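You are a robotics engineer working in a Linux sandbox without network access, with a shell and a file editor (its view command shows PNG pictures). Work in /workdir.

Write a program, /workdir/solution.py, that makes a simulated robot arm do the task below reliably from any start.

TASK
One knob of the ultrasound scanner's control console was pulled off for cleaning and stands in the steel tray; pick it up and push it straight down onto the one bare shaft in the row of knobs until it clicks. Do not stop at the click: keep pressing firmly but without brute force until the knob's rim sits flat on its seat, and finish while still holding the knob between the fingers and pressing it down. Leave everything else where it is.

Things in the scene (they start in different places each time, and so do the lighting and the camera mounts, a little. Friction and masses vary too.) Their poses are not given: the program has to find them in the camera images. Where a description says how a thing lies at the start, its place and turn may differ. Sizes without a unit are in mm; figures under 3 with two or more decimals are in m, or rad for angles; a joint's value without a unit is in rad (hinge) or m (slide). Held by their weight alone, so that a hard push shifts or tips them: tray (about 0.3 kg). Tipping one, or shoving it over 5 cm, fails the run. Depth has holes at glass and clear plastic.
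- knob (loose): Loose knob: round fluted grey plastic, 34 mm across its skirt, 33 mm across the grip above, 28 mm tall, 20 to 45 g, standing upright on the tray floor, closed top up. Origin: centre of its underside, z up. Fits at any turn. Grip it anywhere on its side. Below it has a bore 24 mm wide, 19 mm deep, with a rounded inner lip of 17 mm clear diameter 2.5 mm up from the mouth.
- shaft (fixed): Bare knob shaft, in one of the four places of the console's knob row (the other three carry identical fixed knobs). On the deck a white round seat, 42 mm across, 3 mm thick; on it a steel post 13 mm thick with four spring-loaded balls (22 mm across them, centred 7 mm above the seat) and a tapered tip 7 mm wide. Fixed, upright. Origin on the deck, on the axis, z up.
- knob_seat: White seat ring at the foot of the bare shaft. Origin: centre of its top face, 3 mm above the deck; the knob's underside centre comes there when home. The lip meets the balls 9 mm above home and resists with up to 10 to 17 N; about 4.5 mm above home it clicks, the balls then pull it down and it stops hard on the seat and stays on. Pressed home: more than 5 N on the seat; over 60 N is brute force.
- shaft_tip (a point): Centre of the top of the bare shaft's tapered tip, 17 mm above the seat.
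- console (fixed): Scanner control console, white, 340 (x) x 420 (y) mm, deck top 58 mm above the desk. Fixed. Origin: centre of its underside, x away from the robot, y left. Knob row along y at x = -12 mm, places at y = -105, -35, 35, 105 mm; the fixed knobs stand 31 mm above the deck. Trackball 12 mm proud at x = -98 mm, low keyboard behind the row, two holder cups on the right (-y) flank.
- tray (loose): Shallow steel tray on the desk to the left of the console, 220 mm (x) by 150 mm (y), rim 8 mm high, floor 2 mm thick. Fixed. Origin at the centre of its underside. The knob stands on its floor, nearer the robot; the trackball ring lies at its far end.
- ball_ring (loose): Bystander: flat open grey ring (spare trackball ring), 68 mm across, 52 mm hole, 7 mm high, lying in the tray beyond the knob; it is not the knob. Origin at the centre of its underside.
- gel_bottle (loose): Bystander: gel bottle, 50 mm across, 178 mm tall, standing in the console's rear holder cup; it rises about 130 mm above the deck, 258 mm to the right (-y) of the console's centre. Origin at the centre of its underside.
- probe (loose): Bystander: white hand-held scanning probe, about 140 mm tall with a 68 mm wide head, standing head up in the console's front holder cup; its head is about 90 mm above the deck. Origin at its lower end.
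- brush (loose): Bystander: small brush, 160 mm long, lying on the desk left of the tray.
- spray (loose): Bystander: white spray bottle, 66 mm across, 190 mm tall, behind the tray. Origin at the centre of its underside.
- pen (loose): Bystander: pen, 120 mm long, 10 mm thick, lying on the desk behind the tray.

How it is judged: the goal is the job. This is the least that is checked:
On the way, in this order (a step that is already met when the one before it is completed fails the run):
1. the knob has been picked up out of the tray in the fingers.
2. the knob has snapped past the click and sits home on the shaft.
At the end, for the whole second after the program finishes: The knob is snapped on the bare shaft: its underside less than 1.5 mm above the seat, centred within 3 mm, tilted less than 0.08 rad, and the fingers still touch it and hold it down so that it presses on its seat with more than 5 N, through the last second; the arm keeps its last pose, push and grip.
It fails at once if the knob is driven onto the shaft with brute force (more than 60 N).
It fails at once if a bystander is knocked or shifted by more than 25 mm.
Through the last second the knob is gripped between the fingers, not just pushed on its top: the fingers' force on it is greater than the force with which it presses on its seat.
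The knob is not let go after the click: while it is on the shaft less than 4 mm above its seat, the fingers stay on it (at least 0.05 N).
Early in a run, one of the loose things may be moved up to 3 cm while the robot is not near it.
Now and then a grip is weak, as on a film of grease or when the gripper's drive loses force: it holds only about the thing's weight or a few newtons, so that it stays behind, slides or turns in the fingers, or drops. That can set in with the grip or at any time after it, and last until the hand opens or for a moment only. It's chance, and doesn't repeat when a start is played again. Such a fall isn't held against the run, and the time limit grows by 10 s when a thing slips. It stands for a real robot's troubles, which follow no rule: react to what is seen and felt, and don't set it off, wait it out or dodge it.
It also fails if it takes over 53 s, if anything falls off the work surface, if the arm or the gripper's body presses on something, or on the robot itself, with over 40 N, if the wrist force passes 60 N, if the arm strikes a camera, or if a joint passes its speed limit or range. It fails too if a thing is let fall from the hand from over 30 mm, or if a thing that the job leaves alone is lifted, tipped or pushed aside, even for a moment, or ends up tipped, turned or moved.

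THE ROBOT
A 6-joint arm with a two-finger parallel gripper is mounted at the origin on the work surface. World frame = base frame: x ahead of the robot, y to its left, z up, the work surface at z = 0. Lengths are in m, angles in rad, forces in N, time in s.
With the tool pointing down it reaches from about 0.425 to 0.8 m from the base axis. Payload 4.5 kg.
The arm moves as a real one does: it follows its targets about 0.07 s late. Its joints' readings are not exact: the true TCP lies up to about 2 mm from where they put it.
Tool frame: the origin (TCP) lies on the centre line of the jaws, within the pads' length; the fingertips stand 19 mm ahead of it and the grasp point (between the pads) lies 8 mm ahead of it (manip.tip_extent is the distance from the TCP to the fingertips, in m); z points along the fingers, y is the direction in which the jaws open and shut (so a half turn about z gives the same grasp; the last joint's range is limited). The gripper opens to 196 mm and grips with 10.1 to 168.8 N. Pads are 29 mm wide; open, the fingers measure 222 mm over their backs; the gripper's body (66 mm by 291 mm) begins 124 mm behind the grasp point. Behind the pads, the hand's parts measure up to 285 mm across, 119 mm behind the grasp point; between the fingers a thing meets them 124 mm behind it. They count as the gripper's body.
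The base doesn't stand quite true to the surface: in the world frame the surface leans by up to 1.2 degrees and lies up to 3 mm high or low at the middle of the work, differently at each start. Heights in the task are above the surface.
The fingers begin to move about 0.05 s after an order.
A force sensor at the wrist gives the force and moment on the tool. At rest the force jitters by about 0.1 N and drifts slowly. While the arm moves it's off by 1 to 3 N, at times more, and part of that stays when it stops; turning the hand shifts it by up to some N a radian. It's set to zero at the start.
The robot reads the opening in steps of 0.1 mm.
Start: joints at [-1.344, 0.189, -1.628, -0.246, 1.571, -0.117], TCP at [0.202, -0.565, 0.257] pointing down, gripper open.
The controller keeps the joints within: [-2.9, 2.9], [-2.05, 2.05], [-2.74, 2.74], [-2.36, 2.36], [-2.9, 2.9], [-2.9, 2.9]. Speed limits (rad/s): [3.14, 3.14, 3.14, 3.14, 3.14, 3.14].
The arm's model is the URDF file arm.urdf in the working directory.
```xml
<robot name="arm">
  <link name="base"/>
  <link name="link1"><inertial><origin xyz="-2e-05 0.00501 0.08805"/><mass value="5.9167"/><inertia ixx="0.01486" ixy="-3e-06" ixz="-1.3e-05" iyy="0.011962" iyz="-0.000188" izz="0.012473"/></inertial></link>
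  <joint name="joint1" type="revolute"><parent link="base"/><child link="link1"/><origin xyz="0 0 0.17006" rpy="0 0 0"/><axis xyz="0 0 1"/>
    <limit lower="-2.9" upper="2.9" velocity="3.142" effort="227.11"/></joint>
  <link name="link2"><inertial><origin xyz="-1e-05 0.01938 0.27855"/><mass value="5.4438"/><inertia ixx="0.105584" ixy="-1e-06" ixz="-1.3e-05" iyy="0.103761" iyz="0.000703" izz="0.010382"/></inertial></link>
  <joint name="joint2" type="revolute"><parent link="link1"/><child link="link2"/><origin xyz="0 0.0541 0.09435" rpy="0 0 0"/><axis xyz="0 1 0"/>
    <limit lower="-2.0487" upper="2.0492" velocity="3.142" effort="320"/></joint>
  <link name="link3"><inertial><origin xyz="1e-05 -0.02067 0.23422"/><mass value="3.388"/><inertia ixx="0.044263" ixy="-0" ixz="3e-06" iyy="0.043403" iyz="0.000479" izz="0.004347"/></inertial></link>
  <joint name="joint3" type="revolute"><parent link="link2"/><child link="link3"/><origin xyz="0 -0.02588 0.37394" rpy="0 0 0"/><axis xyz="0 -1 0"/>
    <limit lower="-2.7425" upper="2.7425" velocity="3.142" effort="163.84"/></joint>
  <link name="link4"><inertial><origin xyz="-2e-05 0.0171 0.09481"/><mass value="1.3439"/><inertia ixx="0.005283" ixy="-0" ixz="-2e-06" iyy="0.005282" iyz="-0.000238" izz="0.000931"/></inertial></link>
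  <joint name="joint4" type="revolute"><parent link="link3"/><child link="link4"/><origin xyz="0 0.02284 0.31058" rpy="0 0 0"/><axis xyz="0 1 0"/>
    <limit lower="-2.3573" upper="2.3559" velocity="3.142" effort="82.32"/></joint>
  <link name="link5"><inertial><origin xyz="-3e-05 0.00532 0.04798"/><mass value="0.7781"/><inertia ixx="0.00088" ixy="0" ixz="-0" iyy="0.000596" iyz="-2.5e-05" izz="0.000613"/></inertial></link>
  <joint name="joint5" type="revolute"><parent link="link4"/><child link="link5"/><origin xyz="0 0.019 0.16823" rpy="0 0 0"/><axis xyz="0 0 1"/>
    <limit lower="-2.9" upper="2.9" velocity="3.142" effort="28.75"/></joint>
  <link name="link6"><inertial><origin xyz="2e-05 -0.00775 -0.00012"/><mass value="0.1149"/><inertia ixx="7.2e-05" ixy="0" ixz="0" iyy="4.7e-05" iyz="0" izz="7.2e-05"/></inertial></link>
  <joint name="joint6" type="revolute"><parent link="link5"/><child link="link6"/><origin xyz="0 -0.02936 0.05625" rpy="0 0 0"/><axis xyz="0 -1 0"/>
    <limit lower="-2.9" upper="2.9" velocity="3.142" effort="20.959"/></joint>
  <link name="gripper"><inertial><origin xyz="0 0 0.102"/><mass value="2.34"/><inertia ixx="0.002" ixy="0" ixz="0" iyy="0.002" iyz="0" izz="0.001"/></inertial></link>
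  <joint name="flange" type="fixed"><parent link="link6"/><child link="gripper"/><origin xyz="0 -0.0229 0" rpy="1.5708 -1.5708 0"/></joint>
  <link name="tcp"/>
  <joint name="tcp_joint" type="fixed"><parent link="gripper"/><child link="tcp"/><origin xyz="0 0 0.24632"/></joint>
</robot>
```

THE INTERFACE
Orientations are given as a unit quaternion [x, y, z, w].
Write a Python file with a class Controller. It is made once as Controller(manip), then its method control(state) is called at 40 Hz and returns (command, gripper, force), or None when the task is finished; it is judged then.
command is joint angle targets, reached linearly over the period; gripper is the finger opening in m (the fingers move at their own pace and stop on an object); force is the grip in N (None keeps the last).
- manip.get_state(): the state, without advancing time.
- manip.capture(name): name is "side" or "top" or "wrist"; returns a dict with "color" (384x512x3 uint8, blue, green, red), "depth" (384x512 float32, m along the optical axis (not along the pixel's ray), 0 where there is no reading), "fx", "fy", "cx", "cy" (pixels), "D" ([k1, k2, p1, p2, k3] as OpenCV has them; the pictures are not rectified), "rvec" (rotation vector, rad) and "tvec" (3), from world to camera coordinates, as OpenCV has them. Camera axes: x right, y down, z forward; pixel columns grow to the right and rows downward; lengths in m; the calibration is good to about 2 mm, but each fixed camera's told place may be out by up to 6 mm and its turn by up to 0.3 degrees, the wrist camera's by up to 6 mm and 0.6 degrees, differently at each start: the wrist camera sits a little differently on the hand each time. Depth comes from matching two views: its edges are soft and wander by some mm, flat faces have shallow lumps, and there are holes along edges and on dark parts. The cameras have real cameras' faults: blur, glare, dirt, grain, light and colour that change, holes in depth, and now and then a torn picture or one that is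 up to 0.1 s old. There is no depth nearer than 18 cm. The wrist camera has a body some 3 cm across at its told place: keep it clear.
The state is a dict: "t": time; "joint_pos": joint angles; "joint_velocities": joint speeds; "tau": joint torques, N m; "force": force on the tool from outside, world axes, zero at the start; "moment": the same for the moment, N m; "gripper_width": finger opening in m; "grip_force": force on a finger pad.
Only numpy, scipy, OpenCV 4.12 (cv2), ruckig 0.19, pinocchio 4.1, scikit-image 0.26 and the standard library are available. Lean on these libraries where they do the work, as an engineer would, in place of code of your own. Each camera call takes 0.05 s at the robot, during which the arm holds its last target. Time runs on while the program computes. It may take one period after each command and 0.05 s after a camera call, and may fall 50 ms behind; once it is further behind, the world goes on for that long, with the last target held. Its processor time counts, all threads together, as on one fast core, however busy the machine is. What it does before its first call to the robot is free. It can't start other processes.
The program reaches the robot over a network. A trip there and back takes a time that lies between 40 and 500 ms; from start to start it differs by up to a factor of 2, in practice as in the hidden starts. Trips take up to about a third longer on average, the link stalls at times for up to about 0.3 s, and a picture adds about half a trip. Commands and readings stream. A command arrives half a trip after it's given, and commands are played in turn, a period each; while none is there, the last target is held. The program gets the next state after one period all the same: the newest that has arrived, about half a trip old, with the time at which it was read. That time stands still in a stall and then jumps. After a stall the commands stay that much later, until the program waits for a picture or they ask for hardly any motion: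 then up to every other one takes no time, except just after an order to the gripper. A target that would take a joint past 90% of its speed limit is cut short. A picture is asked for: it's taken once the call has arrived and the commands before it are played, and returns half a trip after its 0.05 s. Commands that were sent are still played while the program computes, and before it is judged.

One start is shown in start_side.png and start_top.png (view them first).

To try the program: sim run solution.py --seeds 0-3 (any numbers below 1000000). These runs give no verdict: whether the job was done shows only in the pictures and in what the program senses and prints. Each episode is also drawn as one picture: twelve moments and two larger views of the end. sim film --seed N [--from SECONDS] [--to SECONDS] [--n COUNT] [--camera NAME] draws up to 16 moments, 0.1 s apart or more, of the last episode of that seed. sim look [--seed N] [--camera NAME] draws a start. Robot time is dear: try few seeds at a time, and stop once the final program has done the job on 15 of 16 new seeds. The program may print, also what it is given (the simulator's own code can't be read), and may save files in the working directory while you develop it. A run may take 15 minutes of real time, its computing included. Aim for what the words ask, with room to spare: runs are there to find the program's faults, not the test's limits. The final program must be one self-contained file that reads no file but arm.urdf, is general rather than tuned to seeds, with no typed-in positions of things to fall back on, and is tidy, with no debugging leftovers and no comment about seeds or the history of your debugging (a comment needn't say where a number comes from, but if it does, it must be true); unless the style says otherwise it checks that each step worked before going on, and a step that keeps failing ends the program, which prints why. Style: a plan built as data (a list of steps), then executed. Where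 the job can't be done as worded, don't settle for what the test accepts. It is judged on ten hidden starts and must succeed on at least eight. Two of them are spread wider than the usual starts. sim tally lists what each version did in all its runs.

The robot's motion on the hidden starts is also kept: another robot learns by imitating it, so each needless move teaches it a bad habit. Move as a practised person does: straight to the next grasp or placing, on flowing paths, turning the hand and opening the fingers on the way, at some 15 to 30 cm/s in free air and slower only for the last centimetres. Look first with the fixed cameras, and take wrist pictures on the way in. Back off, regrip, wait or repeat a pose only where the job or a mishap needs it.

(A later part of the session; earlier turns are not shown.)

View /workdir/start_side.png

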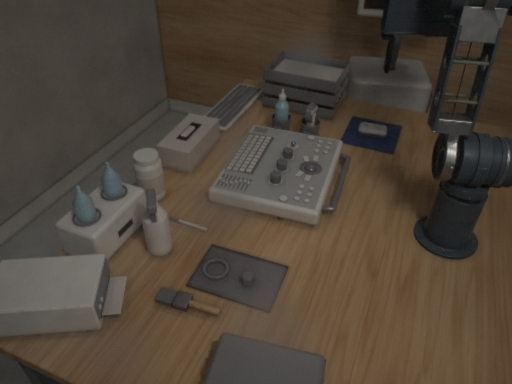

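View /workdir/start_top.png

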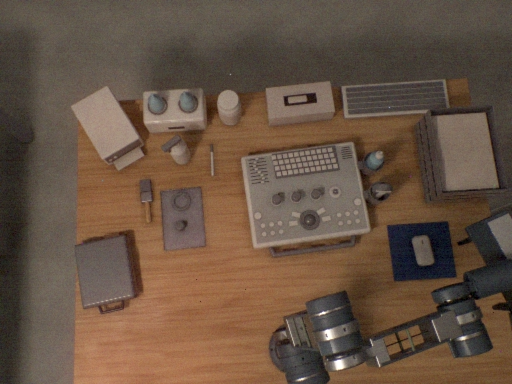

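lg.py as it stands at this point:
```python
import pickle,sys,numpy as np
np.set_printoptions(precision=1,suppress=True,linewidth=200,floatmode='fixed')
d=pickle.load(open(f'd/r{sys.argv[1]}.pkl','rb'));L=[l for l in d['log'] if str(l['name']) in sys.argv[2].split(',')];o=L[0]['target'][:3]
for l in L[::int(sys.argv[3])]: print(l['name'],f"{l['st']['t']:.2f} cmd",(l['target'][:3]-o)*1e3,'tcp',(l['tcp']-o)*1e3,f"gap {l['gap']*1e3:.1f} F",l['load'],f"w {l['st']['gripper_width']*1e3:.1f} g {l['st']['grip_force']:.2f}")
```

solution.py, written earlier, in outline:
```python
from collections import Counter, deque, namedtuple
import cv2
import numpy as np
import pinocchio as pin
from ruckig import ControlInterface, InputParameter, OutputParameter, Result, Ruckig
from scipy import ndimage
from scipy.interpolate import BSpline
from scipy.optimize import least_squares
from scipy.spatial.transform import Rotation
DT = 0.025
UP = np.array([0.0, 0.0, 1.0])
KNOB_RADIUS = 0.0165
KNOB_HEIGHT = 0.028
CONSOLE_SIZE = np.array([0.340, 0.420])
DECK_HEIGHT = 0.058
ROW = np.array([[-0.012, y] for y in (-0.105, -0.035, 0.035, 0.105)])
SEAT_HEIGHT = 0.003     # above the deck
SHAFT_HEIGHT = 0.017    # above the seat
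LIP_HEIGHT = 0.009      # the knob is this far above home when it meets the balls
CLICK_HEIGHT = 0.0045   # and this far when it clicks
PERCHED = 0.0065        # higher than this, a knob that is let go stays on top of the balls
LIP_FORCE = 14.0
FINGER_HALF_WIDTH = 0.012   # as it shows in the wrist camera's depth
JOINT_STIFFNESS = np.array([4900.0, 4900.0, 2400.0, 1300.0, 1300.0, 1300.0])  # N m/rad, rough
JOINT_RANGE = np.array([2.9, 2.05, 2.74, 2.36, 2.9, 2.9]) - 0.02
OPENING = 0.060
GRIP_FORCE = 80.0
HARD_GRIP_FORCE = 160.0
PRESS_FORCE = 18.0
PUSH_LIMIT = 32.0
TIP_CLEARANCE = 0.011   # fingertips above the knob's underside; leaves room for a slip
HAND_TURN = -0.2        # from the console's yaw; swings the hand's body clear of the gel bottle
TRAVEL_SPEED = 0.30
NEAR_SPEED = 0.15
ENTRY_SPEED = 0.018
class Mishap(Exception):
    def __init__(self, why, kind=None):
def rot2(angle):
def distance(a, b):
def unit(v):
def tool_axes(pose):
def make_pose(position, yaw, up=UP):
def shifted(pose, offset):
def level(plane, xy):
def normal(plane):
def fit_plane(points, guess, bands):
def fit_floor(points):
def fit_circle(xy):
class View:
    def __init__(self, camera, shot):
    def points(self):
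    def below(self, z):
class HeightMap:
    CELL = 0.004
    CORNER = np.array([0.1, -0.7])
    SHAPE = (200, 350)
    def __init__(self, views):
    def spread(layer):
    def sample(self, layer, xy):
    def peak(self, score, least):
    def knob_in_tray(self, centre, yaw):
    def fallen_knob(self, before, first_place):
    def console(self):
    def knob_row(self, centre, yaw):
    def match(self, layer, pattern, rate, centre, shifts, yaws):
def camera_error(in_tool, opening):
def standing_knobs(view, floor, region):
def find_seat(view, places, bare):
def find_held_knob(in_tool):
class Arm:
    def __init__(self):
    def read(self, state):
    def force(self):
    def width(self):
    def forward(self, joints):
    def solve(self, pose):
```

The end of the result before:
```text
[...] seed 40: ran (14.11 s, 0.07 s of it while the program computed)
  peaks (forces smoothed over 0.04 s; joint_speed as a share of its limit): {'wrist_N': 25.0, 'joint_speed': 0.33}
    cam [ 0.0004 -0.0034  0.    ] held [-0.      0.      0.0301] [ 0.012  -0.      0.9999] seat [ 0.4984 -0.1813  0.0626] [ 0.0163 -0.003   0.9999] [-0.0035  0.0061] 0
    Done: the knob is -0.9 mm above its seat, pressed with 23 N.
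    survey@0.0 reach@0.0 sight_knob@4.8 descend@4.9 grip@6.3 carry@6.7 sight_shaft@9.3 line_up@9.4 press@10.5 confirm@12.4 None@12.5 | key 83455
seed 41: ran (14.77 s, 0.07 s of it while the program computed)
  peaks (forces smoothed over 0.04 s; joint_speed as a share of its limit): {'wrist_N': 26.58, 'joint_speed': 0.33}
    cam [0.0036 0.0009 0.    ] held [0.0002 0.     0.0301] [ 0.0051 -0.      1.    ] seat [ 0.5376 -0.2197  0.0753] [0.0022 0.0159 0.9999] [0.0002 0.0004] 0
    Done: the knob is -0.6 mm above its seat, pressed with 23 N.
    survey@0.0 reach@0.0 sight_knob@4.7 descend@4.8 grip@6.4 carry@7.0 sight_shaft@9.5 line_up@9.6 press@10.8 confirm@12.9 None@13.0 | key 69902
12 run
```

```bash
cd /workdir; python3 lg.py 97844 press,sight_held,confirm 3; python3 lg.py 3691 grip,carry 3 | head -22; python3 lg.py 59047 press,confirm 5
cat > a6.py <<'E'
from solution import *
import pickle,glob
np.set_printoptions(precision=1,suppress=True,linewidth=200)
A=Arm()
for f in sorted(glob.glob('d/r*.pkl')):
    d=pickle.load(open(f,'rb'));J=d['job']
    if 'seat' not in J or len(d['pics'])!=5: continue
    o=[]
    for n,c,st in d['pics'][3:]:
        A.read(st);v=View(n,c);v.xyz-=A.tcp.rotation@J['camera_error']
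        h,a=find_held_knob(A.to_tool(v.points));p=v.points;p=p[distance(p,J['seat'])<.08];deck=fit_floor(p[::3])
        R=cv2.Rodrigues(np.array(c['rvec']))[0];eye=A.to_tool(-R.T@c['tvec'])-[.0698,-.0149,-.2263]
        o+=[h*1e3,'eye',eye*1e3,'deck %.1f'%((level(deck,J['seat'])+.003-J['seat'][2])*1e3)]
    print(f,*o,'gap %.1f'%((A.tcp.act(h)[2]-level(deck,J['seat'])-.003)*1e3))
E
python3 a6.py
```

```text
press 11.15 cmd [0.0 0.0 0.0] tcp [-4.8 -0.8 15.1] gap 32.5 F [ 1.1 -0.4  0.2] w 31.6 g 80.00
press 11.22 cmd [-0.0  0.0 -1.3] tcp [-0.9 -0.8  9.3] gap 26.8 F [ 1.3 -0.1  0.2] w 31.6 g 80.00
press 11.29 cmd [-0.0  0.0 -2.7] tcp [ 0.4 -0.8  4.4] gap 22.0 F [ 1.0 -1.2 -1.3] w 31.6 g 80.00
press 11.36 cmd [-0.0  0.0 -4.0] tcp [ 0.3 -0.6  1.9] gap 19.5 F [ 0.2 -0.1 -0.8] w 31.6 g 80.00
press 11.42 cmd [-0.1  0.0 -5.4] tcp [ 0.3 -0.5  0.8] gap 18.3 F [ 0.0 -0.2 -0.1] w 31.6 g 80.00
press 11.52 cmd [-0.1  0.0 -6.7] tcp [ 0.3 -0.4 -0.9] gap 16.7 F [ 0.3 -0.1  0.1] w 31.6 g 80.00
press 11.60 cmd [-0.1  0.0 -8.0] tcp [ 0.2 -0.2 -2.4] gap 15.1 F [ 0.2 -0.1  0.0] w 31.6 g 80.00
press 11.67 cmd [-0.3  0.1 -8.8] tcp [ 0.1 -0.2 -3.7] gap 13.9 F [-0.1 -0.2 -0.0] w 31.6 g 80.00
press 11.74 cmd [-1.0  0.3 -9.8] tcp [ 0.1 -0.1 -5.1] gap 12.4 F [-0.0 -0.5  0.1] w 31.6 g 80.00
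press 11.82 cmd [ -1.8   0.5 -10.8] tcp [-0.0 -0.0 -6.7] gap 10.9 F [-0.2 -0.5  0.2] w 31.6 g 80.00
press 11.90 cmd [ -2.1   0.5 -11.9] tcp [-0.3  0.0 -8.1] gap 9.4 F [-2.1 -0.4  1.2] w 31.6 g 80.00
press 11.97 cmd [ -1.2   0.3 -12.9] tcp [-0.5  0.1 -8.9] gap 8.6 F [-1.2 -0.7  0.7] w 31.6 g 80.00
press 12.04 cmd [ -0.4   0.1 -13.8] tcp [-0.5  0.1 -9.2] gap 8.4 F [-0.8 -0.3  3.7] w 31.6 g 80.00
press 12.12 cmd [ -0.2   0.1 -14.4] tcp [-0.5  0.1 -9.4] gap 8.1 F [-1.4  0.1  9.5] w 31.6 g 80.01
press 12.20 cmd [ -0.2   0.1 -14.8] tcp [-0.1 -0.0 -9.8] gap 7.8 F [-4.3  0.4 17.1] w 31.6 g 80.02
press 12.28 cmd [ -0.3   0.1 -15.2] tcp [  0.7  -0.2 -10.4] gap 7.2 F [-11.0   1.0  28.6] w 31.6 g 80.03
press 12.35 cmd [ -0.4   0.1 -15.8] tcp [ -0.2  -0.0 -13.0] gap 4.6 F [-10.6  -0.7  16.4] w 31.6 g 80.00
press 12.42 cmd [ -0.5   0.1 -16.5] tcp [ -1.0   0.2 -14.8] gap 2.7 F [-4.3 -1.5  2.0] w 31.6 g 79.99
press 12.47 cmd [ -0.5   0.1 -17.2] tcp [ -1.4   0.3 -15.7] gap 1.8 F [-2.8 -1.6 -3.6] w 31.6 g 79.99
press 12.56 cmd [ -0.8   0.2 -17.9] tcp [ -1.5   0.3 -16.3] gap 1.2 F [-2.6 -1.6 -5.7] w 31.6 g 79.99
press 12.64 cmd [ -1.4   0.3 -18.6] tcp [ -1.3   0.3 -16.7] gap 0.9 F [-2.8 -1.2 -5.7] w 31.6 g 79.99
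press 12.70 cmd [ -2.0   0.5 -19.3] tcp [ -1.2   0.2 -17.1] gap 0.5 F [-3.3 -1.2 -5.8] w 31.6 g 79.99
press 12.79 cmd [ -2.5   0.6 -19.7] tcp [ -1.0   0.2 -17.7] gap -0.1 F [-4.1 -1.0 -5.0] w 31.6 g 79.99
press 12.86 cmd [ -2.8   0.6 -20.1] tcp [ -0.9   0.2 -18.0] gap -0.4 F [-3.0 -0.5 -4.3] w 31.6 g 79.99
press 12.93 cmd [ -3.1   0.7 -20.4] tcp [ -0.9   0.2 -18.1] gap -0.6 F [-2.8 -0.5 -1.8] w 31.6 g 79.99
press 13.02 cmd [ -3.4   0.8 -20.7] tcp [ -1.1   0.3 -18.3] gap -0.8 F [-1.7 -1.0  0.3] w 32.2 g 25.17
press 13.10 cmd [ -3.6   0.8 -21.0] tcp [ -1.3   0.4 -18.6] gap -1.1 F [-0.3 -1.8  0.9] w 32.6 g 2.24
press 13.17 cmd [ -3.9   0.9 -21.3] tcp [ -1.8   0.5 -19.1] gap -1.6 F [ 0.3 -1.4  0.9] w 32.6 g 1.80
press 13.24 cmd [ -4.1   1.0 -21.5] tcp [ -2.4   0.7 -19.8] gap -2.2 F [ 0.6 -1.2  0.7] w 32.6 g 1.77
press 13.32 cmd [ -4.4   1.0 -21.8] tcp [ -2.9   0.8 -20.3] gap -2.7 F [ 0.2 -1.2  0.3] w 32.6 g 1.77
sight_held 13.38 cmd [ -4.5   1.1 -22.0] tcp [ -3.2   0.9 -20.6] gap -3.1 F [ 0.3 -1.2  0.7] w 32.6 g 1.77
press 13.83 cmd [ -5.0   1.2 -22.5] tcp [ -4.1   1.1 -21.6] gap -1.0 F [ 0.2 -1.0  3.4] w 31.7 g 80.00
press 13.91 cmd [ -5.2   1.2 -22.7] tcp [ -4.1   1.1 -21.6] gap -1.0 F [ 0.4 -1.0  4.6] w 31.7 g 80.00
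press 13.97 cmd [ -5.4   1.3 -22.9] tcp [ -4.1   1.1 -21.6] gap -1.0 F [ 0.6 -1.1  4.8] w 31.7 g 80.00
press 14.05 cmd [ -5.6   1.3 -23.1] tcp [ -4.1   1.1 -21.6] gap -1.0 F [ 0.8 -1.5  6.1] w 31.3 g 160.00
press 14.12 cmd [ -5.7   1.4 -23.3] tcp [ -4.1   1.1 -21.6] gap -1.0 F [ 0.3 -1.5  9.0] w 31.3 g 160.00
press 14.20 cmd [ -5.9   1.4 -23.4] tcp [ -4.1   1.1 -21.6] gap -1.0 F [-0.2 -1.4 11.1] w 31.3 g 160.01
press 14.28 cmd [ -5.9   1.4 -23.5] tcp [ -4.1   1.1 -21.6] gap -1.0 F [-0.5 -1.4 12.7] w 31.3 g 160.01
press 14.35 cmd [ -6.0   1.4 -23.5] tcp [ -4.1   1.1 -21.6] gap -1.0 F [-0.9 -1.4 14.4] w 31.3 g 160.01
confirm 14.42 cmd [ -6.0   1.4 -23.6] tcp [ -4.1   1.1 -21.6] gap -1.0 F [-1.2 -1.2 15.5] w 31.3 g 160.01
grip 6.83 cmd [0.0 0.0 0.0] tcp [-0.3 -0.1 11.3] gap nan F [-0.1  1.4 -2.5] w 60.0 g 0.00
grip 6.91 cmd [0.0 0.0 0.0] tcp [-0.6 -0.3  3.5] gap nan F [-0.2  0.5 -2.7] w 60.0 g 0.00
grip 6.97 cmd [0.0 0.0 0.0] tcp [-0.5 -0.2  0.6] gap nan F [ 0.3 -0.0 -2.3] w 60.0 g 0.00
grip 7.06 cmd [0.0 0.0 0.0] tcp [-0.2 -0.0 -0.2] gap nan F [-0.3 -0.2 -1.2] w 60.0 g 0.00
grip 7.12 cmd [0.0 0.0 0.0] tcp [-0.1  0.1 -0.1] gap nan F [ 0.0 -0.3 -0.2] w 55.1 g 0.00
grip 7.21 cmd [0.0 0.0 0.0] tcp [-0.1  0.1 -0.1] gap nan F [ 0.2 -0.1 -0.2] w 39.5 g 0.00
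grip 7.28 cmd [0.0 0.0 0.0] tcp [-0.0  0.1 -0.1] gap nan F [ 0.1  0.3 -0.3] w 31.6 g 80.01
carry 7.35 cmd [ 0.0 -0.0  0.1] tcp [-0.0  0.1 -0.1] gap nan F [ 0.2  0.1 -0.4] w 31.6 g 80.00
carry 7.43 cmd [ 0.0 -0.0  1.1] tcp [-0.0  0.0 -0.1] gap nan F [ 0.2  0.0 -0.4] w 31.6 g 80.00
carry 7.52 cmd [ 0.0 -0.0  4.7] tcp [ 0.0  0.0 -0.1] gap nan F [ 0.2 -0.0 -0.4] w 31.6 g 80.00
carry 7.58 cmd [ 0.0 -0.0 11.9] tcp [-0.0  0.0 -0.1] gap nan F [ 0.2 -0.1 -0.5] w 31.9 g 44.84
carry 7.64 cmd [ 0.0 -0.2 23.0] tcp [-0.0  0.0 -0.1] gap nan F [ 0.3 -0.1 -0.8] w 32.8 g 4.87
carry 7.72 cmd [ 0.1 -1.0 38.1] tcp [-0.4 -0.3  0.6] gap nan F [ 0.5 -0.1 -1.0] w 32.5 g 2.62
carry 7.81 cmd [ 0.5 -4.0 56.6] tcp [-0.9 -0.6  3.9] gap nan F [ 0.5 -0.4 -2.0] w 32.5 g 3.13
carry 7.89 cmd [  1.6 -13.3  75.7] tcp [-0.8 -0.6 12.4] gap nan F [ 0.1 -0.5 -2.2] w 32.3 g 3.12
carry 7.93 cmd [  3.7 -30.3  89.9] tcp [-0.7 -0.6 18.5] gap nan F [ 0.3  0.4 -1.7] w 30.5 g 0.00
carry 8.04 cmd [  6.0 -49.9  98.1] tcp [-0.4 -1.8 39.8] gap nan F [-0.4  0.6 -0.8] w 3.4 g 0.00
carry 8.11 cmd [  7.8 -64.7 102.1] tcp [ 0.1 -4.8 56.4] gap nan F [ 0.5  0.5 -1.2] w 0.9 g 0.00
carry 8.18 cmd [  8.6 -71.6 103.6] tcp [  1.4 -12.5  73.6] gap nan F [0.1 2.3 1.1] w 0.4 g 0.00
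carry 8.26 cmd [  8.8 -72.6 103.8] tcp [  4.5 -29.7  90.8] gap nan F [0.0 3.0 2.6] w 0.4 g 0.00
grip 11.20 cmd [-0.6  1.1 -0.0] tcp [-0.7  0.6 11.3] gap nan F [ 1.0  0.9 -1.7] w 60.0 g 0.00
grip 11.32 cmd [-0.6  1.1 -0.0] tcp [-1.0  0.5  1.9] gap nan F [ 0.8  0.9 -1.2] w 60.0 g 0.00
press 11.28 cmd [0.0 0.0 0.0] tcp [-2.5 -1.1 11.8] gap 29.3 F [1.2 0.4 1.5] w 31.6 g 80.00
press 11.40 cmd [-0.0  0.0 -2.2] tcp [ 0.4 -0.8  4.1] gap 21.6 F [ 0.1  0.1 -1.0] w 31.6 g 80.00
press 11.52 cmd [-0.0  0.0 -4.5] tcp [ 0.2 -0.5  0.7] gap 18.2 F [ 0.2 -0.3 -0.6] w 31.6 g 80.00
press 11.62 cmd [-0.0  0.0 -6.7] tcp [ 0.2 -0.4 -1.2] gap 16.4 F [0.8 0.1 0.2] w 31.6 g 80.00
press 11.78 cmd [-0.2  0.1 -8.8] tcp [ 0.1 -0.2 -4.0] gap 13.5 F [0.2 0.3 0.3] w 31.6 g 80.00
press 11.90 cmd [ -1.4   0.9 -10.7] tcp [ 0.0 -0.1 -6.3] gap 11.3 F [0.2 0.6 0.9] w 31.6 g 80.00
press 11.95 cmd [ -1.5   1.0 -12.1] tcp [ 0.0 -0.1 -7.1] gap 10.4 F [-0.2  0.3  0.4] w 31.6 g 80.00
press 12.13 cmd [ -1.0   0.7 -12.8] tcp [-0.9  0.6 -9.9] gap 7.7 F [-0.2  0.3 -0.3] w 31.6 g 80.00
press 12.28 cmd [ -0.0   0.1 -14.3] tcp [ -1.0   0.6 -10.2] gap 7.4 F [0.3 0.1 0.6] w 31.6 g 80.00
press 12.40 cmd [ -0.0   0.1 -15.7] tcp [ -0.7   0.4 -10.8] gap 6.8 F [-1.8 -0.9  8.4] w 31.6 g 80.01
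press 12.52 cmd [ -0.0   0.1 -16.7] tcp [ -0.1  -0.1 -11.8] gap 5.8 F [-3.7 -0.4 13.2] w 31.6 g 80.01
press 12.65 cmd [ -0.3   0.2 -17.8] tcp [ -0.2  -0.2 -14.3] gap 3.3 F [-5.1 -1.3  6.7] w 31.6 g 80.00
press 12.78 cmd [ -1.3   0.8 -19.0] tcp [ -0.8   0.1 -16.4] gap 1.1 F [-3.2 -1.8 -1.4] w 31.6 g 80.00
press 12.90 cmd [ -2.0   1.3 -19.7] tcp [ -0.9   0.2 -17.7] gap -0.1 F [-2.4 -1.8 -4.4] w 31.6 g 80.00
press 13.03 cmd [ -2.5   1.6 -20.3] tcp [ -1.0   0.3 -18.5] gap -0.9 F [-1.7 -1.9 -5.0] w 31.6 g 80.00
press 13.16 cmd [ -2.9   1.8 -20.8] tcp [ -1.3   0.7 -18.9] gap -1.4 F [-0.5 -2.3 -3.5] w 31.6 g 80.00
press 13.28 cmd [ -3.3   2.1 -21.3] tcp [ -1.5   0.9 -19.2] gap -1.6 F [-0.2 -2.4 -0.5] w 31.6 g 80.00
press 13.39 cmd [ -3.6   2.3 -21.6] tcp [ -1.5   1.0 -19.3] gap -1.7 F [ 0.2 -2.6  4.0] w 31.6 g 80.00
press 13.53 cmd [ -3.9   2.4 -21.9] tcp [ -1.5   1.0 -19.3] gap -1.8 F [-0.0 -2.6  9.4] w 31.6 g 80.00
press 13.65 cmd [ -4.0   2.5 -22.1] tcp [ -1.5   1.0 -19.3] gap -1.8 F [-0.9 -2.2 12.8] w 31.6 g 80.00
press 13.78 cmd [ -4.1   2.6 -22.1] tcp [ -1.5   1.0 -19.3] gap -1.8 F [-1.2 -2.0 15.4] w 31.6 g 80.00
d/r13329.pkl [-0.5  0.  29.9] eye [-0.2 -0.1 -0.1] deck 0.0 [-0.5  0.  29.8] eye [0. 0. 0.] deck 0.4 gap -0.9
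d/r20441.pkl [-0.5  0.  30.1] eye [-0.1  0.  -0. ] deck -0.0 [-0.8  0.  30.1] eye [0. 0. 0.] deck 0.0 gap -0.8
d/r23742.pkl [-1.1  0.  30.7] eye [-0.  0. -0.] deck 0.0 [-0.8  0.  30.7] eye [0.1 0.  0. ] deck -0.2 gap -0.9
d/r36606.pkl [-0.6  0.  29.5] eye [-0.   0.  -0.3] deck 0.0 [-1.2  0.  29.6] eye [0. 0. 0.] deck 0.3 gap -0.8
d/r38716.pkl [ 0.3  0.  29.8] eye [-0.   0.  -0.2] deck 0.0 [ 0.2  0.  30. ] eye [0. 0. 0.] deck 0.2 gap -0.8
d/r42788.pkl [-0.7  0.  27.2] eye [-0.  -0.  -0.1] deck 0.0 [-0.7  0.  27. ] eye [0. 0. 0.] deck -0.0 gap -0.8
d/r43970.pkl [-0.1  0.  27.1] eye [-0.  -0.1 -0.1] deck 0.0 [-0.1  0.  27.1] eye [0. 0. 0.] deck -0.1 gap -0.8
d/r43978.pkl [-1.   0.  29.9] eye [-0.2 -0.2  0. ] deck -0.0 [-1.   0.  29.8] eye [0.1 0.  0. ] deck 0.1 gap -0.7
d/r5489.pkl [-0.8  0.  30.5] eye [-0.1 -0.   0.1] deck 0.0 [-0.8  0.  30.4] eye [0. 0. 0.] deck -0.1 gap -0.7
d/r57809.pkl [-0.5  0.  30.3] eye [-0.1 -0.  -0.1] deck -0.0 [-0.9  0.  30.3] eye [0. 0. 0.] deck -0.3 gap -0.7
d/r59047.pkl [-0.9  0.  30.6] eye [-0. -0.  0.] deck 0.0 [-0.8  0.  30.5] eye [0. 0. 0.] deck -0.8 gap -0.9
d/r61181.pkl [-0.4  0.  29.6] eye [-0.  0. -0.] deck -0.0 [-0.9  0.  29.6] eye [0. 0. 0.] deck 0.1 gap -0.9
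d/r69902.pkl [ 0.2  0.  30.1] eye [-0.1 -0.1 -0. ] deck -0.0 [ 0.2  0.  30. ] eye [0. 0. 0.] deck 0.2 gap -0.8
d/r76993.pkl [-1.8  0.  30.5] eye [-0.2 -0.2 -0.1] deck 0.0 [-2.1  0.  30.5] eye [ 0.  0. -0.] deck -0.7 gap -0.8
d/r79844.pkl [-0.2  0.  30.5] eye [-0.1 -0.  -0. ] deck -0.0 [-1.3  0.  29.7] eye [0. 0. 0.] deck -0.3 gap -0.9
d/r80160.pkl [ 0.6  0.  29.7] eye [-0.  -0.  -0.1] deck -0.0 [ 0.8  0.  29.7] eye [0. 0. 0.] deck 0.3 gap -0.7
d/r80637.pkl [ 0.3  0.  26.8] eye [-0.  -0.  -0.1] deck 0.0 [ 0.5  0.  26.8] eye [0.1 0.  0. ] deck 0.1 gap -0.7
d/r83455.pkl [-0.   0.  30.1] eye [-0.1 -0.   0. ] deck 0.0 [-0.3  0.  30.1] eye [0. 0. 0.] deck -0.1 gap -0.8
d/r84042.pkl [-0.3  0.  30.7] eye [-0.4 -0.6  0. ] deck 0.0 [-0.4  0.  30.7] eye [0.1 0.  0. ] deck -0.2 gap -1.0
d/r87635.pkl [-1.1  0.  30.4] eye [-0.1  0.  -0. ] deck 0.0 [-1.1  0.  30.4] eye [0. 0. 0.] deck -0.6 gap -0.8
d/r90448.pkl [-0.5 -0.  26.8] eye [-0.1 -0.2 -0.1] deck 0.0 [-0.4  0.  26.8] eye [0. 0. 0.] deck -0.0 gap -0.8
d/r9147.pkl [-0.4  0.  30.4] eye [-0.1 -0.  -0. ] deck -0.0 [-0.3  0.  30.2] eye [0.1 0.  0. ] deck -0.2 gap -0.7
d/r93104.pkl [-1.5  0.  30.3] eye [-0.6 -0.9 -0.2] deck -0.0 [-1.5  0.  30.4] eye [0.1 0.  0. ] deck -0.4 gap -0.9
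```

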